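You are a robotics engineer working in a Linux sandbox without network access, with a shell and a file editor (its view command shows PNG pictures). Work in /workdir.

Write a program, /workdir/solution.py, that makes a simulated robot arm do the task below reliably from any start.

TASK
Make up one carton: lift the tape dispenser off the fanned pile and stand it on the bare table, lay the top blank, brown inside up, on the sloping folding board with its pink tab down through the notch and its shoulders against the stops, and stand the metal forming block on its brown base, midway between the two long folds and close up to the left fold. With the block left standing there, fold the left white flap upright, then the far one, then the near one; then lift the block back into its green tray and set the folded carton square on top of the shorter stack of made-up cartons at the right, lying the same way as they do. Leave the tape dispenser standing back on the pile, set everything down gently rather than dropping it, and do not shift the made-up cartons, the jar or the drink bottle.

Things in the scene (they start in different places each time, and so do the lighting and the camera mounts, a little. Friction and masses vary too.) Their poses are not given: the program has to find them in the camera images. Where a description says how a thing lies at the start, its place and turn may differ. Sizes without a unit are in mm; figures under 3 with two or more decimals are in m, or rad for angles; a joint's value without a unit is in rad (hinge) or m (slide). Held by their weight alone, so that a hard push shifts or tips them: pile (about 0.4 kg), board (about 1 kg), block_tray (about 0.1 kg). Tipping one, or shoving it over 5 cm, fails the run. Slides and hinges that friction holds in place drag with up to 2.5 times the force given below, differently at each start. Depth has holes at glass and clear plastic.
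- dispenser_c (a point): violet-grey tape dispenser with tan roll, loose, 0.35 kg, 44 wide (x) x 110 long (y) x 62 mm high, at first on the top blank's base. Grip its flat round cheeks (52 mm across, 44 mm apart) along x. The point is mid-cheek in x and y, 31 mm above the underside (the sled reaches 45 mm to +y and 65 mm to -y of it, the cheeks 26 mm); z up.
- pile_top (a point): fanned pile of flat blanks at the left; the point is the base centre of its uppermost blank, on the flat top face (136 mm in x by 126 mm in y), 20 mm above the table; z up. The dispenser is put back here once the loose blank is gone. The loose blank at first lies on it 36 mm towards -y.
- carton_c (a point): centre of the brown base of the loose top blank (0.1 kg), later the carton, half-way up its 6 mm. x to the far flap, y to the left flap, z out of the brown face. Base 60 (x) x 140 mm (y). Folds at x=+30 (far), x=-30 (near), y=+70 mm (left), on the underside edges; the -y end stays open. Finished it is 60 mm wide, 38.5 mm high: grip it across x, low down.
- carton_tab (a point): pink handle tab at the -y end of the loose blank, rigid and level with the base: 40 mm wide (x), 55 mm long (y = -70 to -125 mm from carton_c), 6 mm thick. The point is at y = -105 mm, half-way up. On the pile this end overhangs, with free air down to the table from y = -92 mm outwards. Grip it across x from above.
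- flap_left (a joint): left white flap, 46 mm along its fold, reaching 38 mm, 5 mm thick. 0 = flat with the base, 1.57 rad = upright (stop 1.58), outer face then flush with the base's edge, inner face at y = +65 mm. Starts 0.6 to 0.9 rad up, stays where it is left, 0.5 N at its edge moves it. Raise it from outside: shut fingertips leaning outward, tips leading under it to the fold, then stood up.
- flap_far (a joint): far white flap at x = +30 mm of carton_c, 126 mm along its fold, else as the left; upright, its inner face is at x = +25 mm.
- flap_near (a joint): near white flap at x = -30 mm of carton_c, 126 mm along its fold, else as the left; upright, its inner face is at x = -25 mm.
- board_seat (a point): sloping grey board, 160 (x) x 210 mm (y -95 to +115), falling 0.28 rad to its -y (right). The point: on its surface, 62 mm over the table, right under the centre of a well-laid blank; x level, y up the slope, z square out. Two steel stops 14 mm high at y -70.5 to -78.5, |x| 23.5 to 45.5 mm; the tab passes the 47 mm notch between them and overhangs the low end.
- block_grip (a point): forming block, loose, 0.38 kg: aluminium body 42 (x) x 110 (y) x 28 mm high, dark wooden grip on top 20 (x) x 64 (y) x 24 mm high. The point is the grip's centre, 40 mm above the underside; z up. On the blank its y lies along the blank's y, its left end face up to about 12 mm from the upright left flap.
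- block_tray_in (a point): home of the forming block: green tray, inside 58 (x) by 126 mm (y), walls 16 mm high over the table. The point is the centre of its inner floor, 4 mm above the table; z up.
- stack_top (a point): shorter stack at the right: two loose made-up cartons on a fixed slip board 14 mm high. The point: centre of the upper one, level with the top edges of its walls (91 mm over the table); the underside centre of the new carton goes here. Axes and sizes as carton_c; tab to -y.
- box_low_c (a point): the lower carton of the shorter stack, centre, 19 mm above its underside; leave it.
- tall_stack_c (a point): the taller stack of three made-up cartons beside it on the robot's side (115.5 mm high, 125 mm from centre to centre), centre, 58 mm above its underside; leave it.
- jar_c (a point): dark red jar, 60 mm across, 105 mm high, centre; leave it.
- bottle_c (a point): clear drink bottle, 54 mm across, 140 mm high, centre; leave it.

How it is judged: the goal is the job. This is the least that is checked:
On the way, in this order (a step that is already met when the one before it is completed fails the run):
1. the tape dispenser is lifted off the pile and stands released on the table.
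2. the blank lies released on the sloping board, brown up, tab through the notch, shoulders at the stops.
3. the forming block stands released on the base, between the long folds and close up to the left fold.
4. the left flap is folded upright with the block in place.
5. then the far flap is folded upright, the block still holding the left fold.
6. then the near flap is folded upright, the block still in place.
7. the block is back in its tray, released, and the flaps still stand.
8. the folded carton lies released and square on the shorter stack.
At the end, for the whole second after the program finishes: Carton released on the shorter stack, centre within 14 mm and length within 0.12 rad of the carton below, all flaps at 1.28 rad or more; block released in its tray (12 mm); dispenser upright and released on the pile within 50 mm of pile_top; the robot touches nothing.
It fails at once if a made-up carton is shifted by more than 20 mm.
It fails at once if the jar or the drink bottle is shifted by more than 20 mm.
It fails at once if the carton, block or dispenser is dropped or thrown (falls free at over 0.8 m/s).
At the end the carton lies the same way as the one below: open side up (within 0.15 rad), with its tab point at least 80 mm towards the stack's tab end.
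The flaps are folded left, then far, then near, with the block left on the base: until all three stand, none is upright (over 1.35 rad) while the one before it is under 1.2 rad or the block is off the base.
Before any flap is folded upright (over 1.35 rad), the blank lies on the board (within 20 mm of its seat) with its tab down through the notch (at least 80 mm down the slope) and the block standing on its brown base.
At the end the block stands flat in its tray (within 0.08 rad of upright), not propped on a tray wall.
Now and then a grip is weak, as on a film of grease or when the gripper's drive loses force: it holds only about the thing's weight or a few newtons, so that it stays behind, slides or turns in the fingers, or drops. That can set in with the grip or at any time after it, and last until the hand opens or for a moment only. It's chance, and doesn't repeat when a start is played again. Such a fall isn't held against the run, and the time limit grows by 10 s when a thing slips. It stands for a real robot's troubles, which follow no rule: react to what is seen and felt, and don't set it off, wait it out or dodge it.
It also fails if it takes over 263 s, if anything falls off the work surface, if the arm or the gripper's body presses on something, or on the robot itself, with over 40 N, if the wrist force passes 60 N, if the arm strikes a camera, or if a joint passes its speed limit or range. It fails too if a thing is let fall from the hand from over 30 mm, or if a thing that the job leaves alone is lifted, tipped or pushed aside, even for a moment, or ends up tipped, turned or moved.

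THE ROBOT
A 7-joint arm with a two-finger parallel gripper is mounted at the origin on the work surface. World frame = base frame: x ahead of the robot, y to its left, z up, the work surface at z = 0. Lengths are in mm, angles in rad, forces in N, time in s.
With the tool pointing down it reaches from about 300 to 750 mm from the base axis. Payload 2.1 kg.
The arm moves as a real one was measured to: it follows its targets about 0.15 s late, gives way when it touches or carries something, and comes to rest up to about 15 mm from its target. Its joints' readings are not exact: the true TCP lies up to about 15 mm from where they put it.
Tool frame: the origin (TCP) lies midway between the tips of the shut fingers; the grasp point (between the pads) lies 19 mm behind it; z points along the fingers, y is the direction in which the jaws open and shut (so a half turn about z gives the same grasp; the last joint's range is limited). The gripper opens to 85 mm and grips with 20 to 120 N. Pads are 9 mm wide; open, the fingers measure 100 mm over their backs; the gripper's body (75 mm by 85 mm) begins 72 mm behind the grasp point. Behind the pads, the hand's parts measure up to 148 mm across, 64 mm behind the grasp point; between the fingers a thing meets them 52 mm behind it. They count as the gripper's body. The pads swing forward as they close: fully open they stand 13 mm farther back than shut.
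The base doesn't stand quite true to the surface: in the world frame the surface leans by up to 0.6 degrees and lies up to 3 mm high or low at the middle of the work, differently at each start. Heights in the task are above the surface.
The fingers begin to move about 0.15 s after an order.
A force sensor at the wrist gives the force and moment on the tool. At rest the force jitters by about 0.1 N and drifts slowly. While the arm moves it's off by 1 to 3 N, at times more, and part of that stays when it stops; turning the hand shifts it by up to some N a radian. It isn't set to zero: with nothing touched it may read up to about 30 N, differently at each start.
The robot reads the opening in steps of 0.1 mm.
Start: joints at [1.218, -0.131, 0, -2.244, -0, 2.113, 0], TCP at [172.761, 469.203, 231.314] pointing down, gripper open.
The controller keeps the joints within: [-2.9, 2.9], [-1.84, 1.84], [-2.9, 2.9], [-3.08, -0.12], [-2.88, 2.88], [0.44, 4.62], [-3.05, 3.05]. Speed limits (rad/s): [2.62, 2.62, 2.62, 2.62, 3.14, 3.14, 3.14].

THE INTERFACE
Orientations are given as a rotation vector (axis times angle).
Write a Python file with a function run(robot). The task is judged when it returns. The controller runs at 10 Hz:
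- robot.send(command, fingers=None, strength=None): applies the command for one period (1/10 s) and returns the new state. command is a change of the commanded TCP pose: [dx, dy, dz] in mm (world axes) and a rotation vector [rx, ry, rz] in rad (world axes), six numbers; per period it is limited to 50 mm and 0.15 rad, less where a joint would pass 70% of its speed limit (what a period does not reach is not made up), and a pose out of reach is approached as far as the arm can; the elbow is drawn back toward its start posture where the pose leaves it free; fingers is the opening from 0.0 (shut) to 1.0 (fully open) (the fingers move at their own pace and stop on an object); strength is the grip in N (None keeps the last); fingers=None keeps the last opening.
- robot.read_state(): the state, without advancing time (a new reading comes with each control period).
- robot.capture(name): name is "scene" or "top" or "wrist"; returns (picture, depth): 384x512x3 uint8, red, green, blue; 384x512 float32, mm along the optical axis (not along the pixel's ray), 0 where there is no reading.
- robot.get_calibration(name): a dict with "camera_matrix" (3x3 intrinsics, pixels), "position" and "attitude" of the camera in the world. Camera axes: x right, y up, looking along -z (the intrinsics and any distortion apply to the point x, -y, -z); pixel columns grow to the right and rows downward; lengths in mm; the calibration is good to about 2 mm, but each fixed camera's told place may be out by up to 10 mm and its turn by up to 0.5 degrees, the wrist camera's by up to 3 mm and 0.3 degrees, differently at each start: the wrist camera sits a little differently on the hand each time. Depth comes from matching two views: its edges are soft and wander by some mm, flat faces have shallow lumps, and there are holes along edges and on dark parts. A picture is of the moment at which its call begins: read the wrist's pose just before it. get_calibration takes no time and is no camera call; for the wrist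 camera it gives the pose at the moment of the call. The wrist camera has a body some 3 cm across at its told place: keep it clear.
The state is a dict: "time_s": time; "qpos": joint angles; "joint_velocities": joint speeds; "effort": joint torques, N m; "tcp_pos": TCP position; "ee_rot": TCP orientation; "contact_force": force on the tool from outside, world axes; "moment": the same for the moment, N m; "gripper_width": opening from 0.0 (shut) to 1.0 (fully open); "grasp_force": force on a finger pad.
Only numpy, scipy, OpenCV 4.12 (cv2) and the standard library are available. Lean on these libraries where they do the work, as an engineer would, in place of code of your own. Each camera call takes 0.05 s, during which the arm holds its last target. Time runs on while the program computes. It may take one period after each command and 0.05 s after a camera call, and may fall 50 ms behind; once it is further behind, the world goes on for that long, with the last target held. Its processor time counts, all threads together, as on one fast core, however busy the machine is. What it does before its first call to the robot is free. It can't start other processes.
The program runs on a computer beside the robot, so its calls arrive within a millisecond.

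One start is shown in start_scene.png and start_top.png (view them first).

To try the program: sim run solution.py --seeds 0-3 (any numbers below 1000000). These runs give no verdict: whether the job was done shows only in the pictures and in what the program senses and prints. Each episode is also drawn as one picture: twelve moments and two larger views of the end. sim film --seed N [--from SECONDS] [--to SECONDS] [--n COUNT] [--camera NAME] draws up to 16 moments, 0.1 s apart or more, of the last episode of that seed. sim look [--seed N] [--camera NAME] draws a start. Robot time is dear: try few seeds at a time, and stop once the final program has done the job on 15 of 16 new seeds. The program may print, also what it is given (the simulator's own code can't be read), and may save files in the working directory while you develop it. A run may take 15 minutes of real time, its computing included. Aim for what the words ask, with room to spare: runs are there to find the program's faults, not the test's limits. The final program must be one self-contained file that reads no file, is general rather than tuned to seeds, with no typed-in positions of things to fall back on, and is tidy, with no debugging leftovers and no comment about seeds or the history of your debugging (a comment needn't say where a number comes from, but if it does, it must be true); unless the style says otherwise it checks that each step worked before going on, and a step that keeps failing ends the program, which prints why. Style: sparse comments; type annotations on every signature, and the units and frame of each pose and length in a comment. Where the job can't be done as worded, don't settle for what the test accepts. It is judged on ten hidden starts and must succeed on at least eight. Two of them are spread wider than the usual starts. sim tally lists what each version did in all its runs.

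View /workdir/start_scene.png

View /workdir/start_top.png

```bash
cd /workdir; ls -la; sim --help; sim run --help; sim film --help; sim look --help; nproc; python3 -c "import numpy, scipy, cv2; print(numpy.__version__, scipy.__version__)"; python3 -c "import matplotlib"
```

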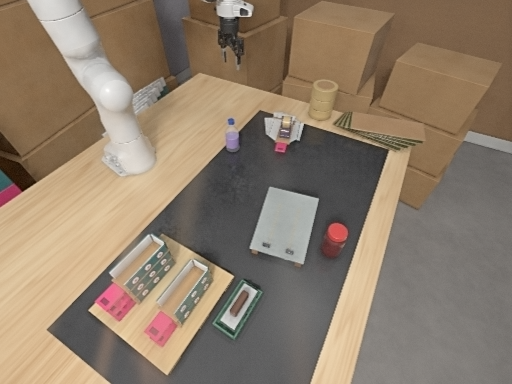

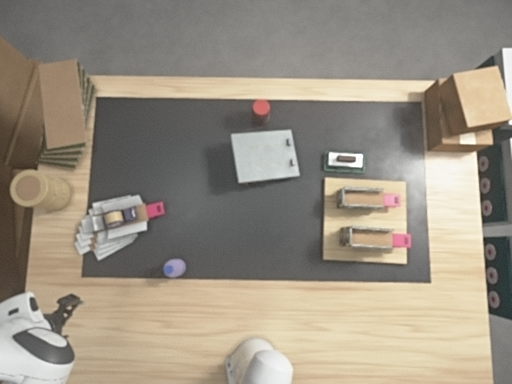

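```text
total 520
drwxr-xr-x  3 agent agent   4096 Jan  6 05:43 .
drwxr-xr-x 23 root  root    4096 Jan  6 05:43 ..
drwxr-xr-x  2 agent agent   4096 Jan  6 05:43 pics
-rw-r--r--  1 agent agent 266378 Jan  1  1970 start_scene.png
-rw-r--r--  1 agent agent 248150 Jan  1  1970 start_top.png
usage: sim [-h] {run,look,film,tally} ...

positional arguments:
  {run,look,film,tally}

options:
  -h, --help            show this help message and exit
usage: sim run [-h] [--seeds SEEDS] [--film] program

positional arguments:
  program

options:
  -h, --help     show this help message and exit
  --seeds SEEDS
  --film
usage: sim film [-h] [--seed SEED] [--from START] [--to STOP] [--n N]
                [--camera CAMERA]

options:
  -h, --help       show this help message and exit
  --seed SEED
  --from START
  --to STOP
  --n N
  --camera CAMERA
usage: sim look [-h] [--seed SEED] [--camera CAMERA]

options:
  -h, --help       show this help message and exit
  --seed SEED
  --camera CAMERA
4
2.3.5 1.16.1
Traceback (most recent call last):
  File "<string>", line 1, in <module>
    import matplotlib
ModuleNotFoundError: No module named 'matplotlib'
```

```bash
cd /workdir; for s in 0 1 2 3 4 5 6 7; do sim look --seed $s --camera top; done; sim look --seed 0 --camera wrist; sim look --seed 0; ls -la pics; sim tally
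```

```text
picture: /workdir/pics/look_1.png
picture: /workdir/pics/look_2.png
picture: /workdir/pics/look_3.png
picture: /workdir/pics/look_4.png
picture: /workdir/pics/look_5.png
picture: /workdir/pics/look_6.png
picture: /workdir/pics/look_7.png
picture: /workdir/pics/look_8.png
picture: /workdir/pics/look_9.png
picture: /workdir/pics/look_10.png
total 2492
drwxr-xr-x 2 agent agent   4096 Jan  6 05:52 .
drwxr-xr-x 3 agent agent   4096 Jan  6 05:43 ..
-rw-r--r-- 1 agent agent 250441 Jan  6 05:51 look_1.png
-rw-r--r-- 1 agent agent 265471 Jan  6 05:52 look_10.png
-rw-r--r-- 1 agent agent 255008 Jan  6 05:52 look_2.png
-rw-r--r-- 1 agent agent 252997 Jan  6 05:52 look_3.png
-rw-r--r-- 1 agent agent 249572 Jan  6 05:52 look_4.png
-rw-r--r-- 1 agent agent 252630 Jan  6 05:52 look_5.png
-rw-r--r-- 1 agent agent 251671 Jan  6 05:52 look_6.png
-rw-r--r-- 1 agent agent 251734 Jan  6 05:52 look_7.png
-rw-r--r-- 1 agent agent 249287 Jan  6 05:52 look_8.png
-rw-r--r-- 1 agent agent 249050 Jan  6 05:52 look_9.png
no runs yet
```

```bash
cd /workdir; python3 -c "
import cv2,numpy as np
im=[cv2.imread(f'pics/look_{i}.png') for i in range(1,10)]
cv2.imwrite('m.png',np.vstack([np.hstack(im[i:i+3]) for i in (0,3,6)]))
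a=cv2.imread('start_scene.png');cv2.imwrite('z.png',cv2.resize(a[90:384,60:400],None,fx=4,fy=4,interpolation=cv2.INTER_CUBIC))"
```

View /workdir/m.png

View /workdir/z.png

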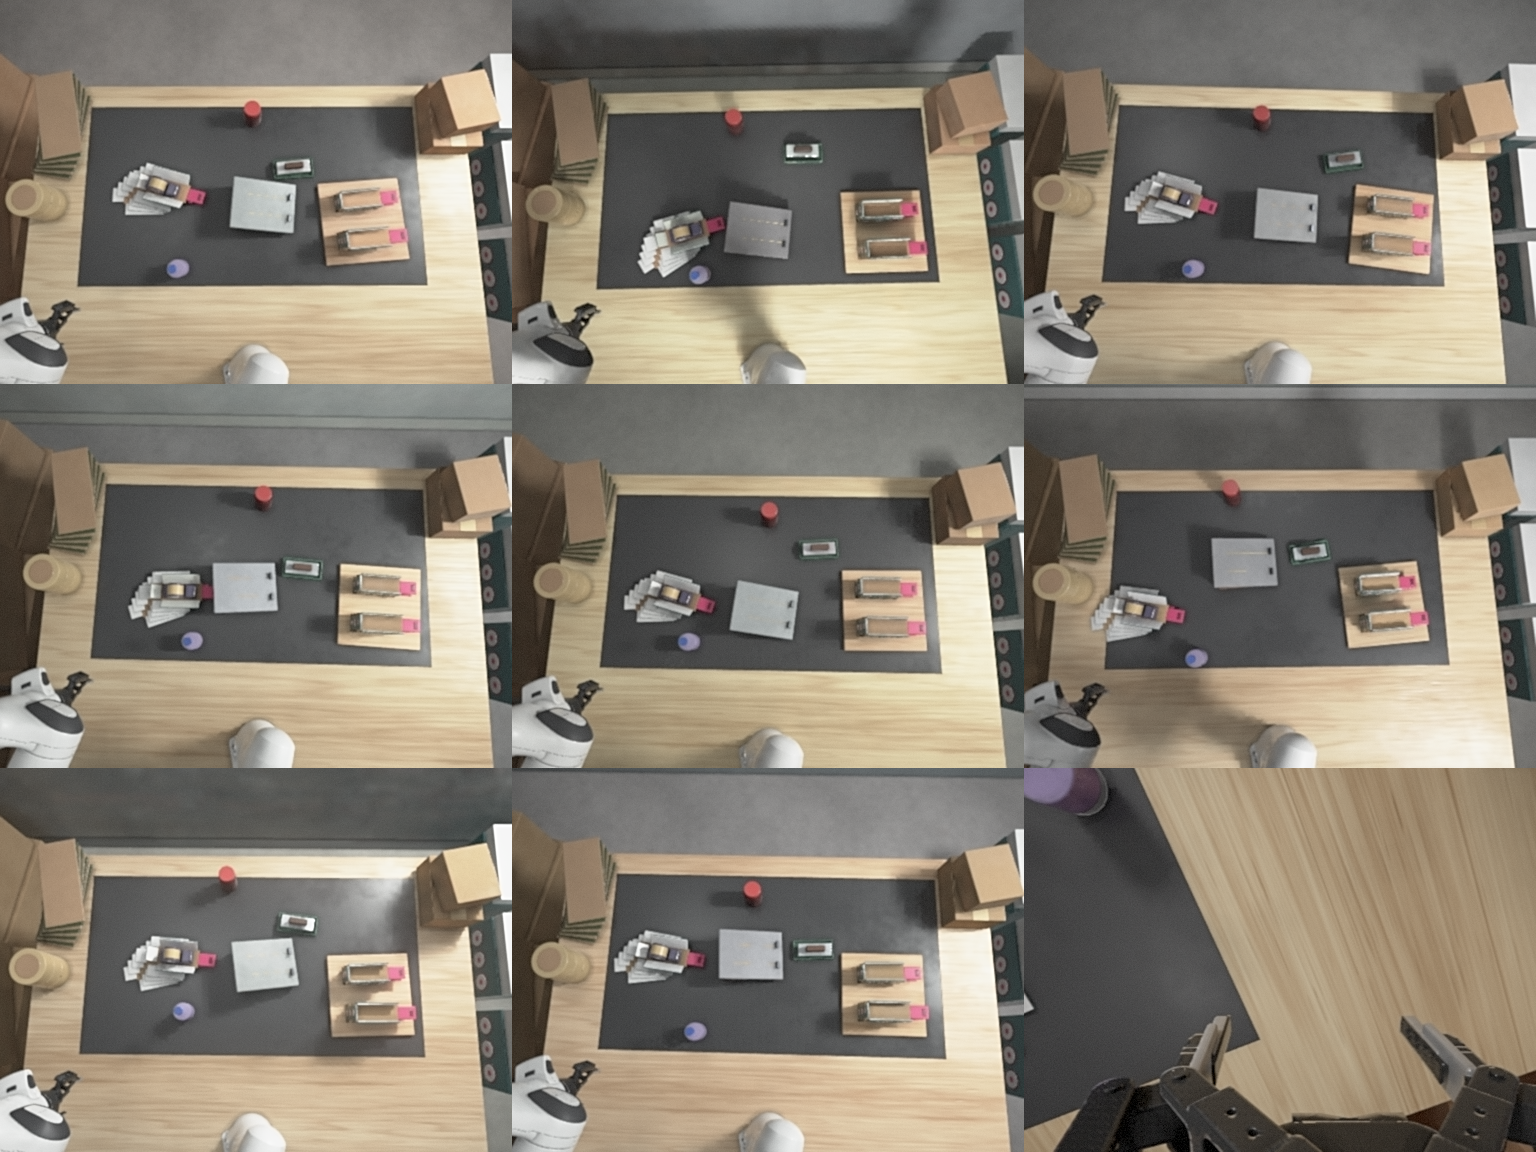

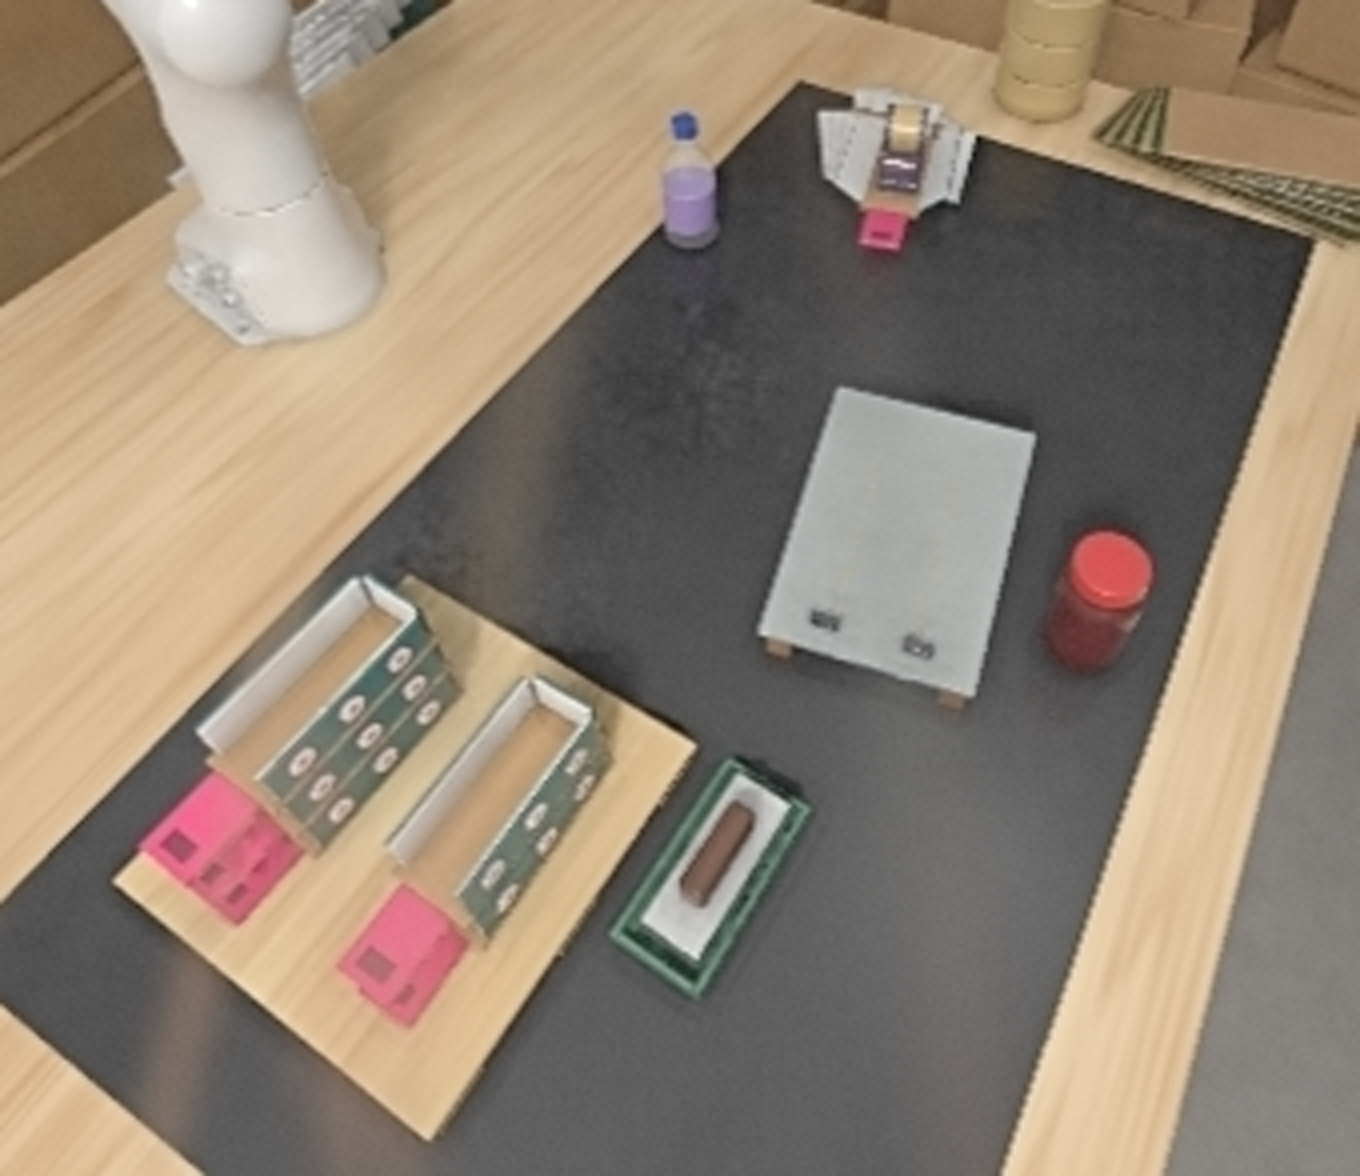

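```bash
cd /workdir; mkdir -p data; cat > probe0.py <<'E'
import numpy as np, pickle, os, time
def run(robot):
    d={'state':robot.read_state()}
    for n in ('top','scene','wrist'):
        c=robot.get_calibration(n); d[n]=(c,)+tuple(robot.capture(n))
    d['top2']=robot.capture('top')
    k=int(abs(d['top'][0]['position'][0])*1000)%100000
    print(k,d['state'],{n:d[n][0] for n in ('top','scene','wrist')})
    pickle.dump(d,open(f'data/start_{k}.pkl','wb'))
E
time sim run probe0.py --seeds 0-7; ls data
```

```text
seed 0: ran (1.5 s)
  peaks (forces smoothed over 0.04 s; joint_speed as a share of its limit): {'wrist_N': 0.06, 'joint_speed': 0.0}
  printed:
    44790 {'time_s': 0.0, 'qpos': array([ 1.21799891e+00, -1.29057460e-01,  2.21383759e-06, -2.24305323e+00,
            1.97243515e-08,  2.11269269e+00,  2.23513506e-06]), 'joint_velocities': array([-9.09125985e-04, -2.93813863e-04, -1.02717995e-03, -9.56914263e-05,
            3.66336434e-04,  1.60391029e-03, -1.13290984e-04]), 'effort': array([ -0.07054698, -27.03739292,  -0.17840692,  23.20094279,
             0.67554151,   2.39618861,  -0.06403012]), 'tcp_pos': array([172.80435621, 469.32266725, 230.59323866]), 'ee_rot': array([ 2.57618768e+00,  1.79671203e+00, -1.67825180e-03]), 'contact_force': array([ 2.70990951,  5.12493755, -8.57894304]), 'moment': array([ 0.12565897, -0.1625775 , -0.0586139 ]), 'grasp_force': 0.0, 'gripper_width': 0.9998126463700234} {'top': {'camera_matrix': array([[360.41786024,   0.        , 252.05137119],
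           [  0.        , 360.41786024, 194.10069408],
           [  0.        ,   0.        ,   1.        ]]), 'position': array([ 344.79033047,   -2.29385891, 1211.39601859]), 'attitude': array([ 0.14078669, -0.13575392, -1.57685246])}, 'scene': {'camera_matrix': array([[268.13587435,   0.        , 252.17375949],
           [  0.        , 268.13587435, 192.39008351],
           [  0.        ,   0.        ,   1.        ]]), 'position': array([ 773.19204833, -472.08085726,  749.8303981 ]), 'attitude': array([0.67181247, 0.15812169, 0.4490867 ])}, 'wrist': {'camera_matrix': array([[339.57391517,   0.        , 252.88571275],
           [  0.        , 339.57391517, 192.52725762],
           [  0.        ,   0.        ,   1.        ]]), 'position': array([164.464107  , 394.83430265, 403.2664339 ]), 'attitude': array([-0.06352222, -0.365081  ,  2.76855016])}}
seed 1: ran (1.5 s)
  peaks (forces smoothed over 0.04 s; joint_speed as a share of its limit): {'wrist_N': 0.05, 'joint_speed': 0.0}
  printed:
    31411 {'time_s': 0.0, 'qpos': array([ 1.21800013e+00, -1.29044949e-01,  2.24038480e-05, -2.24305159e+00,
            2.16875094e-07,  2.11269773e+00, -8.26855086e-07]), 'joint_velocities': array([-8.16754534e-04,  4.90325661e-05,  8.49121702e-04,  3.95846932e-04,
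            4.76346917e-04,  8.57525912e-04,  2.31967446e-04]), 'effort': array([ -0.2254942 , -26.79564325,  -0.34783222,  23.28914315,
             0.68975195,   2.42063125,  -0.06426051]), 'tcp_pos': array([172.79491793, 469.32712484, 230.58817435]), 'ee_rot': array([ 2.57616156e+00,  1.79674015e+00, -1.68356795e-03]), 'contact_force': array([ 0.74011675, -4.94529296, -2.21380294]), 'moment': array([-0.05326295,  0.01400068, -0.05954598]), 'grasp_force': 0.0, 'gripper_width': 0.9998126463700234} {'top': {'camera_matrix': array([[360.41786024,   0.        , 252.05137119],
           [  0.        , 360.41786024, 194.10069408],
           [  0.        ,   0.        ,   1.        ]]), 'position': array([ 331.41180493,   16.8858627 , 1228.88815664]), 'attitude': array([ 0.14090148, -0.1355268 , -1.58688284])}, 'scene': {'camera_matrix': array([[268.13587435,   0.        , 252.17375949],
           [  0.        , 268.13587435, 192.39008351],
           [  0.        ,   0.        ,   1.        ]]), 'position': array([ 783.8508023 , -490.01476216,  707.34419757]), 'attitude': array([0.71837681, 0.16832134, 0.43525419])}, 'wrist': {'camera_matrix': array([[339.57391517,   0.        , 252.88571275],
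           [  0.        , 339.57391517, 192.52725762],
           [  0.        ,   0.        ,   1.        ]]), 'position': array([164.45279655, 394.84114035, 403.26199858]), 'attitude': array([-0.06352103, -0.36507346,  2.76857359])}}
seed 2: ran (1.5 s)
  peaks (forces smoothed over 0.04 s; joint_speed as a share of its limit): {'wrist_N': 0.04, 'joint_speed': 0.0}
  printed:
    33835 {'time_s': 0.0, 'qpos': array([ 1.21800210e+00, -1.29058811e-01,  1.01976540e-06, -2.24305433e+00,
           -1.32616928e-06,  2.11269713e+00,  8.78555645e-08]), 'joint_velocities': array([ 0.00049897,  0.00010704,  0.00060698, -0.00081419,  0.00061481,
            0.00020336,  0.00026659]), 'effort': array([ -0.03366591, -27.08765389,  -0.15233556,  23.18439931,
             0.67963117,   2.39294143,  -0.08058537]), 'tcp_pos': array([172.80401014, 469.32385535, 230.59379936]), 'ee_rot': array([ 2.57618486e+00,  1.79671935e+00, -1.67131139e-03]), 'contact_force': array([-0.20335953, -1.83551159, -7.37806235]), 'moment': array([ 0.06755227,  0.10189895, -0.02805011]), 'grasp_force': 0.0, 'gripper_width': 0.9998126463700234} {'top': {'camera_matrix': array([[360.41786024,   0.        , 252.05137119],
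           [  0.        , 360.41786024, 194.10069408],
           [  0.        ,   0.        ,   1.        ]]), 'position': array([ 333.8350148 ,   22.18374849, 1237.78223324]), 'attitude': array([ 0.12855627, -0.15785261, -1.5529393 ])}, 'scene': {'camera_matrix': array([[268.13587435,   0.        , 252.17375949],
           [  0.        , 268.13587435, 192.39008351],
           [  0.        ,   0.        ,   1.        ]]), 'position': array([ 789.20043484, -462.19123883,  727.33434831]), 'attitude': array([0.66255848, 0.17182887, 0.45325156])}, 'wrist': {'camera_matrix': array([[339.57391517,   0.        , 252.88571275],
           [  0.        , 339.57391517, 192.52725762],
           [  0.        ,   0.        ,   1.        ]]), 'position': array([164.45518487, 394.83487399, 403.26594641]), 'attitude': array([-0.06352272, -0.36508278,  2.76855034])}}
seed 3: ran (1.5 s)
  peaks (forces smoothed over 0.04 s; joint_speed as a share of its limit): {'wrist_N': 0.04, 'joint_speed': 0.0}
  printed:
    37377 {'time_s': 0.0, 'qpos': array([ 1.21800081e+00, -1.29057888e-01, -2.51056098e-07, -2.24305448e+00,
            1.94983571e-06,  2.11269532e+00,  7.00966511e-07]), 'joint_velocities': array([ 0.00016097,  0.00043679, -0.00016957, -0.00044678,  0.00017022,
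           -0.00068594, -0.0003324 ]), 'effort': array([  0.22205489, -27.05446471,   0.12253221,  23.17845313,
             0.68437509,   2.40374402,  -0.061283  ]), 'tcp_pos': array([172.80430455, 469.32300568, 230.5931119 ]), 'ee_rot': array([ 2.57618987e+00,  1.79671354e+00, -1.67768101e-03]), 'contact_force': array([2.43710102, 0.03438771, 0.31390155]), 'moment': array([ 0.00107089, -0.03496087, -0.01915065]), 'grasp_force': 0.0, 'gripper_width': 0.9998126463700234} {'top': {'camera_matrix': array([[360.41786024,   0.        , 252.05137119],
           [  0.        , 360.41786024, 194.10069408],
           [  0.        ,   0.        ,   1.        ]]), 'position': array([ 337.3775854 ,   11.47142188, 1232.22151329]), 'attitude': array([ 0.13211055, -0.11801804, -1.54439427])}, 'scene': {'camera_matrix': array([[268.13587435,   0.        , 252.17375949],
           [  0.        , 268.13587435, 192.39008351],
           [  0.        ,   0.        ,   1.        ]]), 'position': array([ 784.34077347, -475.1656483 ,  732.00178687]), 'attitude': array([0.66587627, 0.15616142, 0.46406216])}, 'wrist': {'camera_matrix': array([[339.57391517,   0.        , 252.88571275],
           [  0.        , 339.57391517, 192.52725762],
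           [  0.        ,   0.        ,   1.        ]]), 'position': array([164.4617932 , 394.83499856, 403.26613071]), 'attitude': array([-0.06352239, -0.36508114,  2.76855037])}}
seed 4: ran (1.5 s)
  peaks (forces smoothed over 0.04 s; joint_speed as a share of its limit): {'wrist_N': 0.06, 'joint_speed': 0.0}
  printed:
    31828 {'time_s': 0.0, 'qpos': array([ 1.21800076e+00, -1.29044741e-01,  1.20433945e-05, -2.24304977e+00,
            4.38527015e-07,  2.11269678e+00, -2.11454251e-06]), 'joint_velocities': array([-4.20120780e-04, -5.36247734e-04, -5.23394652e-04,  1.70771542e-04,
            5.83813457e-05, -1.23598380e-04,  2.47805723e-04]), 'effort': array([ -0.14911066, -26.81459889,  -0.28667259,  23.27662047,
             0.67451189,   2.43666524,  -0.0846183 ]), 'tcp_pos': array([172.79943374, 469.32596814, 230.58882497]), 'ee_rot': array([ 2.57617051e+00,  1.79673018e+00, -1.68407773e-03]), 'contact_force': array([-6.115507  , -0.55168488, -1.82674399]), 'moment': array([ 0.01027303,  0.18534741, -0.06611947]), 'grasp_force': 0.0, 'gripper_width': 0.9998126463700234} {'top': {'camera_matrix': array([[360.41786024,   0.        , 252.05137119],
           [  0.        , 360.41786024, 194.10069408],
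           [  0.        ,   0.        ,   1.        ]]), 'position': array([ 331.82893541,    5.47279723, 1230.82960728]), 'attitude': array([ 0.15440852, -0.13017435, -1.55708291])}, 'scene': {'camera_matrix': array([[268.13587435,   0.        , 252.17375949],
           [  0.        , 268.13587435, 192.39008351],
           [  0.        ,   0.        ,   1.        ]]), 'position': array([ 792.19127453, -447.97584298,  739.05342331]), 'attitude': array([0.68651283, 0.19538937, 0.47486283])}, 'wrist': {'camera_matrix': array([[339.57391517,   0.        , 252.88571275],
           [  0.        , 339.57391517, 192.52725762],
           [  0.        ,   0.        ,   1.        ]]), 'position': array([164.45736886, 394.83978625, 403.26180519]), 'attitude': array([-0.06352074, -0.36507215,  2.7685633 ])}}
seed 5: ran (1.5 s)
  peaks (forces smoothed over 0.04 s; joint_speed as a share of its limit): {'wrist_N': 0.04, 'joint_speed': 0.0}
  printed:
    35309 {'time_s': 0.0, 'qpos': array([ 1.21800080e+00, -1.29061262e-01,  3.08794331e-06, -2.24305676e+00,
            9.25550562e-07,  2.11269331e+00, -2.77688036e-06]), 'joint_velocities': array([-5.60747484e-04, -5.70797826e-04,  2.23928703e-04, -6.87908263e-05,
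            3.31529821e-04, -6.92044032e-04, -5.15874892e-04]), 'effort': array([ -0.0852706 , -27.12685158,  -0.20643227,  23.15562091,
             0.66780362,   2.38726212,  -0.05753001]), 'tcp_pos': array([172.80257212, 469.32233441, 230.59357547]), 'ee_rot': array([ 2.57618199e+00,  1.79672205e+00, -1.67769279e-03]), 'contact_force': array([ 1.13801416, -6.01531148, -1.18873847]), 'moment': array([-0.35407156, -0.11598863,  0.25712707]), 'grasp_force': 0.0, 'gripper_width': 0.9998126463700234} {'top': {'camera_matrix': array([[360.41786024,   0.        , 252.05137119],
           [  0.        , 360.41786024, 194.10069408],
           [  0.        ,   0.        ,   1.        ]]), 'position': array([ 335.30963037,   15.70207276, 1215.70930947]), 'attitude': array([ 0.12789701, -0.14264656, -1.58451275])}, 'scene': {'camera_matrix': array([[268.13587435,   0.        , 252.17375949],
           [  0.        , 268.13587435, 192.39008351],
           [  0.        ,   0.        ,   1.        ]]), 'position': array([ 781.54159323, -484.59225235,  730.43479874]), 'attitude': array([0.6915264 , 0.14775758, 0.44309514])}, 'wrist': {'camera_matrix': array([[339.57391517,   0.        , 252.88571275],
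           [  0.        , 339.57391517, 192.52725762],
           [  0.        ,   0.        ,   1.        ]]), 'position': array([164.45609615, 394.83438616, 403.26694224]), 'attitude': array([-0.06352304, -0.36508451,  2.76855266])}}
seed 6: ran (1.5 s)
  peaks (forces smoothed over 0.04 s; joint_speed as a share of its limit): {'wrist_N': 0.05, 'joint_speed': 0.0}
  printed:
    68911 {'time_s': 0.0, 'qpos': array([ 1.21799878e+00, -1.29049796e-01,  2.09188206e-05, -2.24305198e+00,
           -1.55190859e-06,  2.11269825e+00, -8.05277338e-08]), 'joint_velocities': array([ 1.48275815e-05, -5.57598408e-04, -3.71020145e-04,  3.15560469e-04,
            1.43193494e-04, -3.62275826e-05, -1.15529328e-05]), 'effort': array([ -0.19895624, -26.86404594,  -0.34259962,  23.25275134,
             0.66241027,   2.41816686,  -0.07489276]), 'tcp_pos': array([172.79674081, 469.32697167, 230.59046527]), 'ee_rot': array([ 2.57616540e+00,  1.79673774e+00, -1.67596609e-03]), 'contact_force': array([-2.640729  ,  6.84651543,  0.75523752]), 'moment': array([0.17965291, 0.0654562 , 0.03545631]), 'grasp_force': 0.0, 'gripper_width': 0.9998126463700234} {'top': {'camera_matrix': array([[360.41786024,   0.        , 252.05137119],
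           [  0.        , 360.41786024, 194.10069408],
           [  0.        ,   0.        ,   1.        ]]), 'position': array([ 3.68911887e+02, -9.29882296e-01,  1.22526952e+03]), 'attitude': array([ 0.12043946, -0.12140554, -1.55534004])}, 'scene': {'camera_matrix': array([[268.13587435,   0.        , 252.17375949],
           [  0.        , 268.13587435, 192.39008351],
           [  0.        ,   0.        ,   1.        ]]), 'position': array([ 781.23770317, -473.35225221,  742.15475108]), 'attitude': array([0.69153743, 0.16202422, 0.44239254])}, 'wrist': {'camera_matrix': array([[339.57391517,   0.        , 252.88571275],
           [  0.        , 339.57391517, 192.52725762],
           [  0.        ,   0.        ,   1.        ]]), 'position': array([164.45379544, 394.84057843, 403.26317021]), 'attitude': array([-0.06352151, -0.3650767 ,  2.76857172])}}
seed 7: ran (1.5 s)
  peaks (forces smoothed over 0.04 s; joint_speed as a share of its limit): {'wrist_N': 0.08, 'joint_speed': 0.0}
  printed:
    13653 {'time_s': 0.0, 'qpos': array([ 1.21799905e+00, -1.29061476e-01,  1.29828856e-07, -2.24305787e+00,
            6.22195451e-07,  2.11269347e+00, -2.24618280e-07]), 'joint_velocities': array([ 4.86905142e-05, -1.50691647e-04,  6.45589437e-04, -8.43506402e-04,
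            1.98674083e-04,  7.47409496e-04, -1.81927785e-04]), 'effort': array([  0.06181978, -27.15370785,  -0.09051373,  23.18381632,
             0.67143288,   2.37071977,  -0.06277611]), 'tcp_pos': array([172.80465604, 469.32113591, 230.5931862 ]), 'ee_rot': array([ 2.57618809e+00,  1.79671274e+00, -1.67875468e-03]), 'contact_force': array([ 1.44412097, -4.80344025,  0.52195865]), 'moment': array([-0.10740677, -0.02886509,  0.00949253]), 'grasp_force': 0.0, 'gripper_width': 0.9998126463700234} {'top': {'camera_matrix': array([[360.41786024,   0.        , 252.05137119],
           [  0.        , 360.41786024, 194.10069408],
           [  0.        ,   0.        ,   1.        ]]), 'position': array([ 313.65364828,   -4.59292652, 1211.36761338]), 'attitude': array([ 0.17292032, -0.13717955, -1.53676313])}, 'scene': {'camera_matrix': array([[268.13587435,   0.        , 252.17375949],
           [  0.        , 268.13587435, 192.39008351],
           [  0.        ,   0.        ,   1.        ]]), 'position': array([ 760.98777246, -485.80769976,  707.93492121]), 'attitude': array([0.69415314, 0.15941865, 0.39091051])}, 'wrist': {'camera_matrix': array([[339.57391517,   0.        , 252.88571275],
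           [  0.        , 339.57391517, 192.52725762],
           [  0.        ,   0.        ,   1.        ]]), 'position': array([164.45962541, 394.83791326, 403.26617428]), 'attitude': array([-0.06352308, -0.36508476,  2.76854994])}}
8 run
start_13653.pkl
start_31411.pkl
start_31828.pkl
start_33835.pkl
start_35309.pkl
start_37377.pkl
start_44790.pkl
start_68911.pkl

real	0m11.239s
user	0m0.056s
sys	0m0.004s
```

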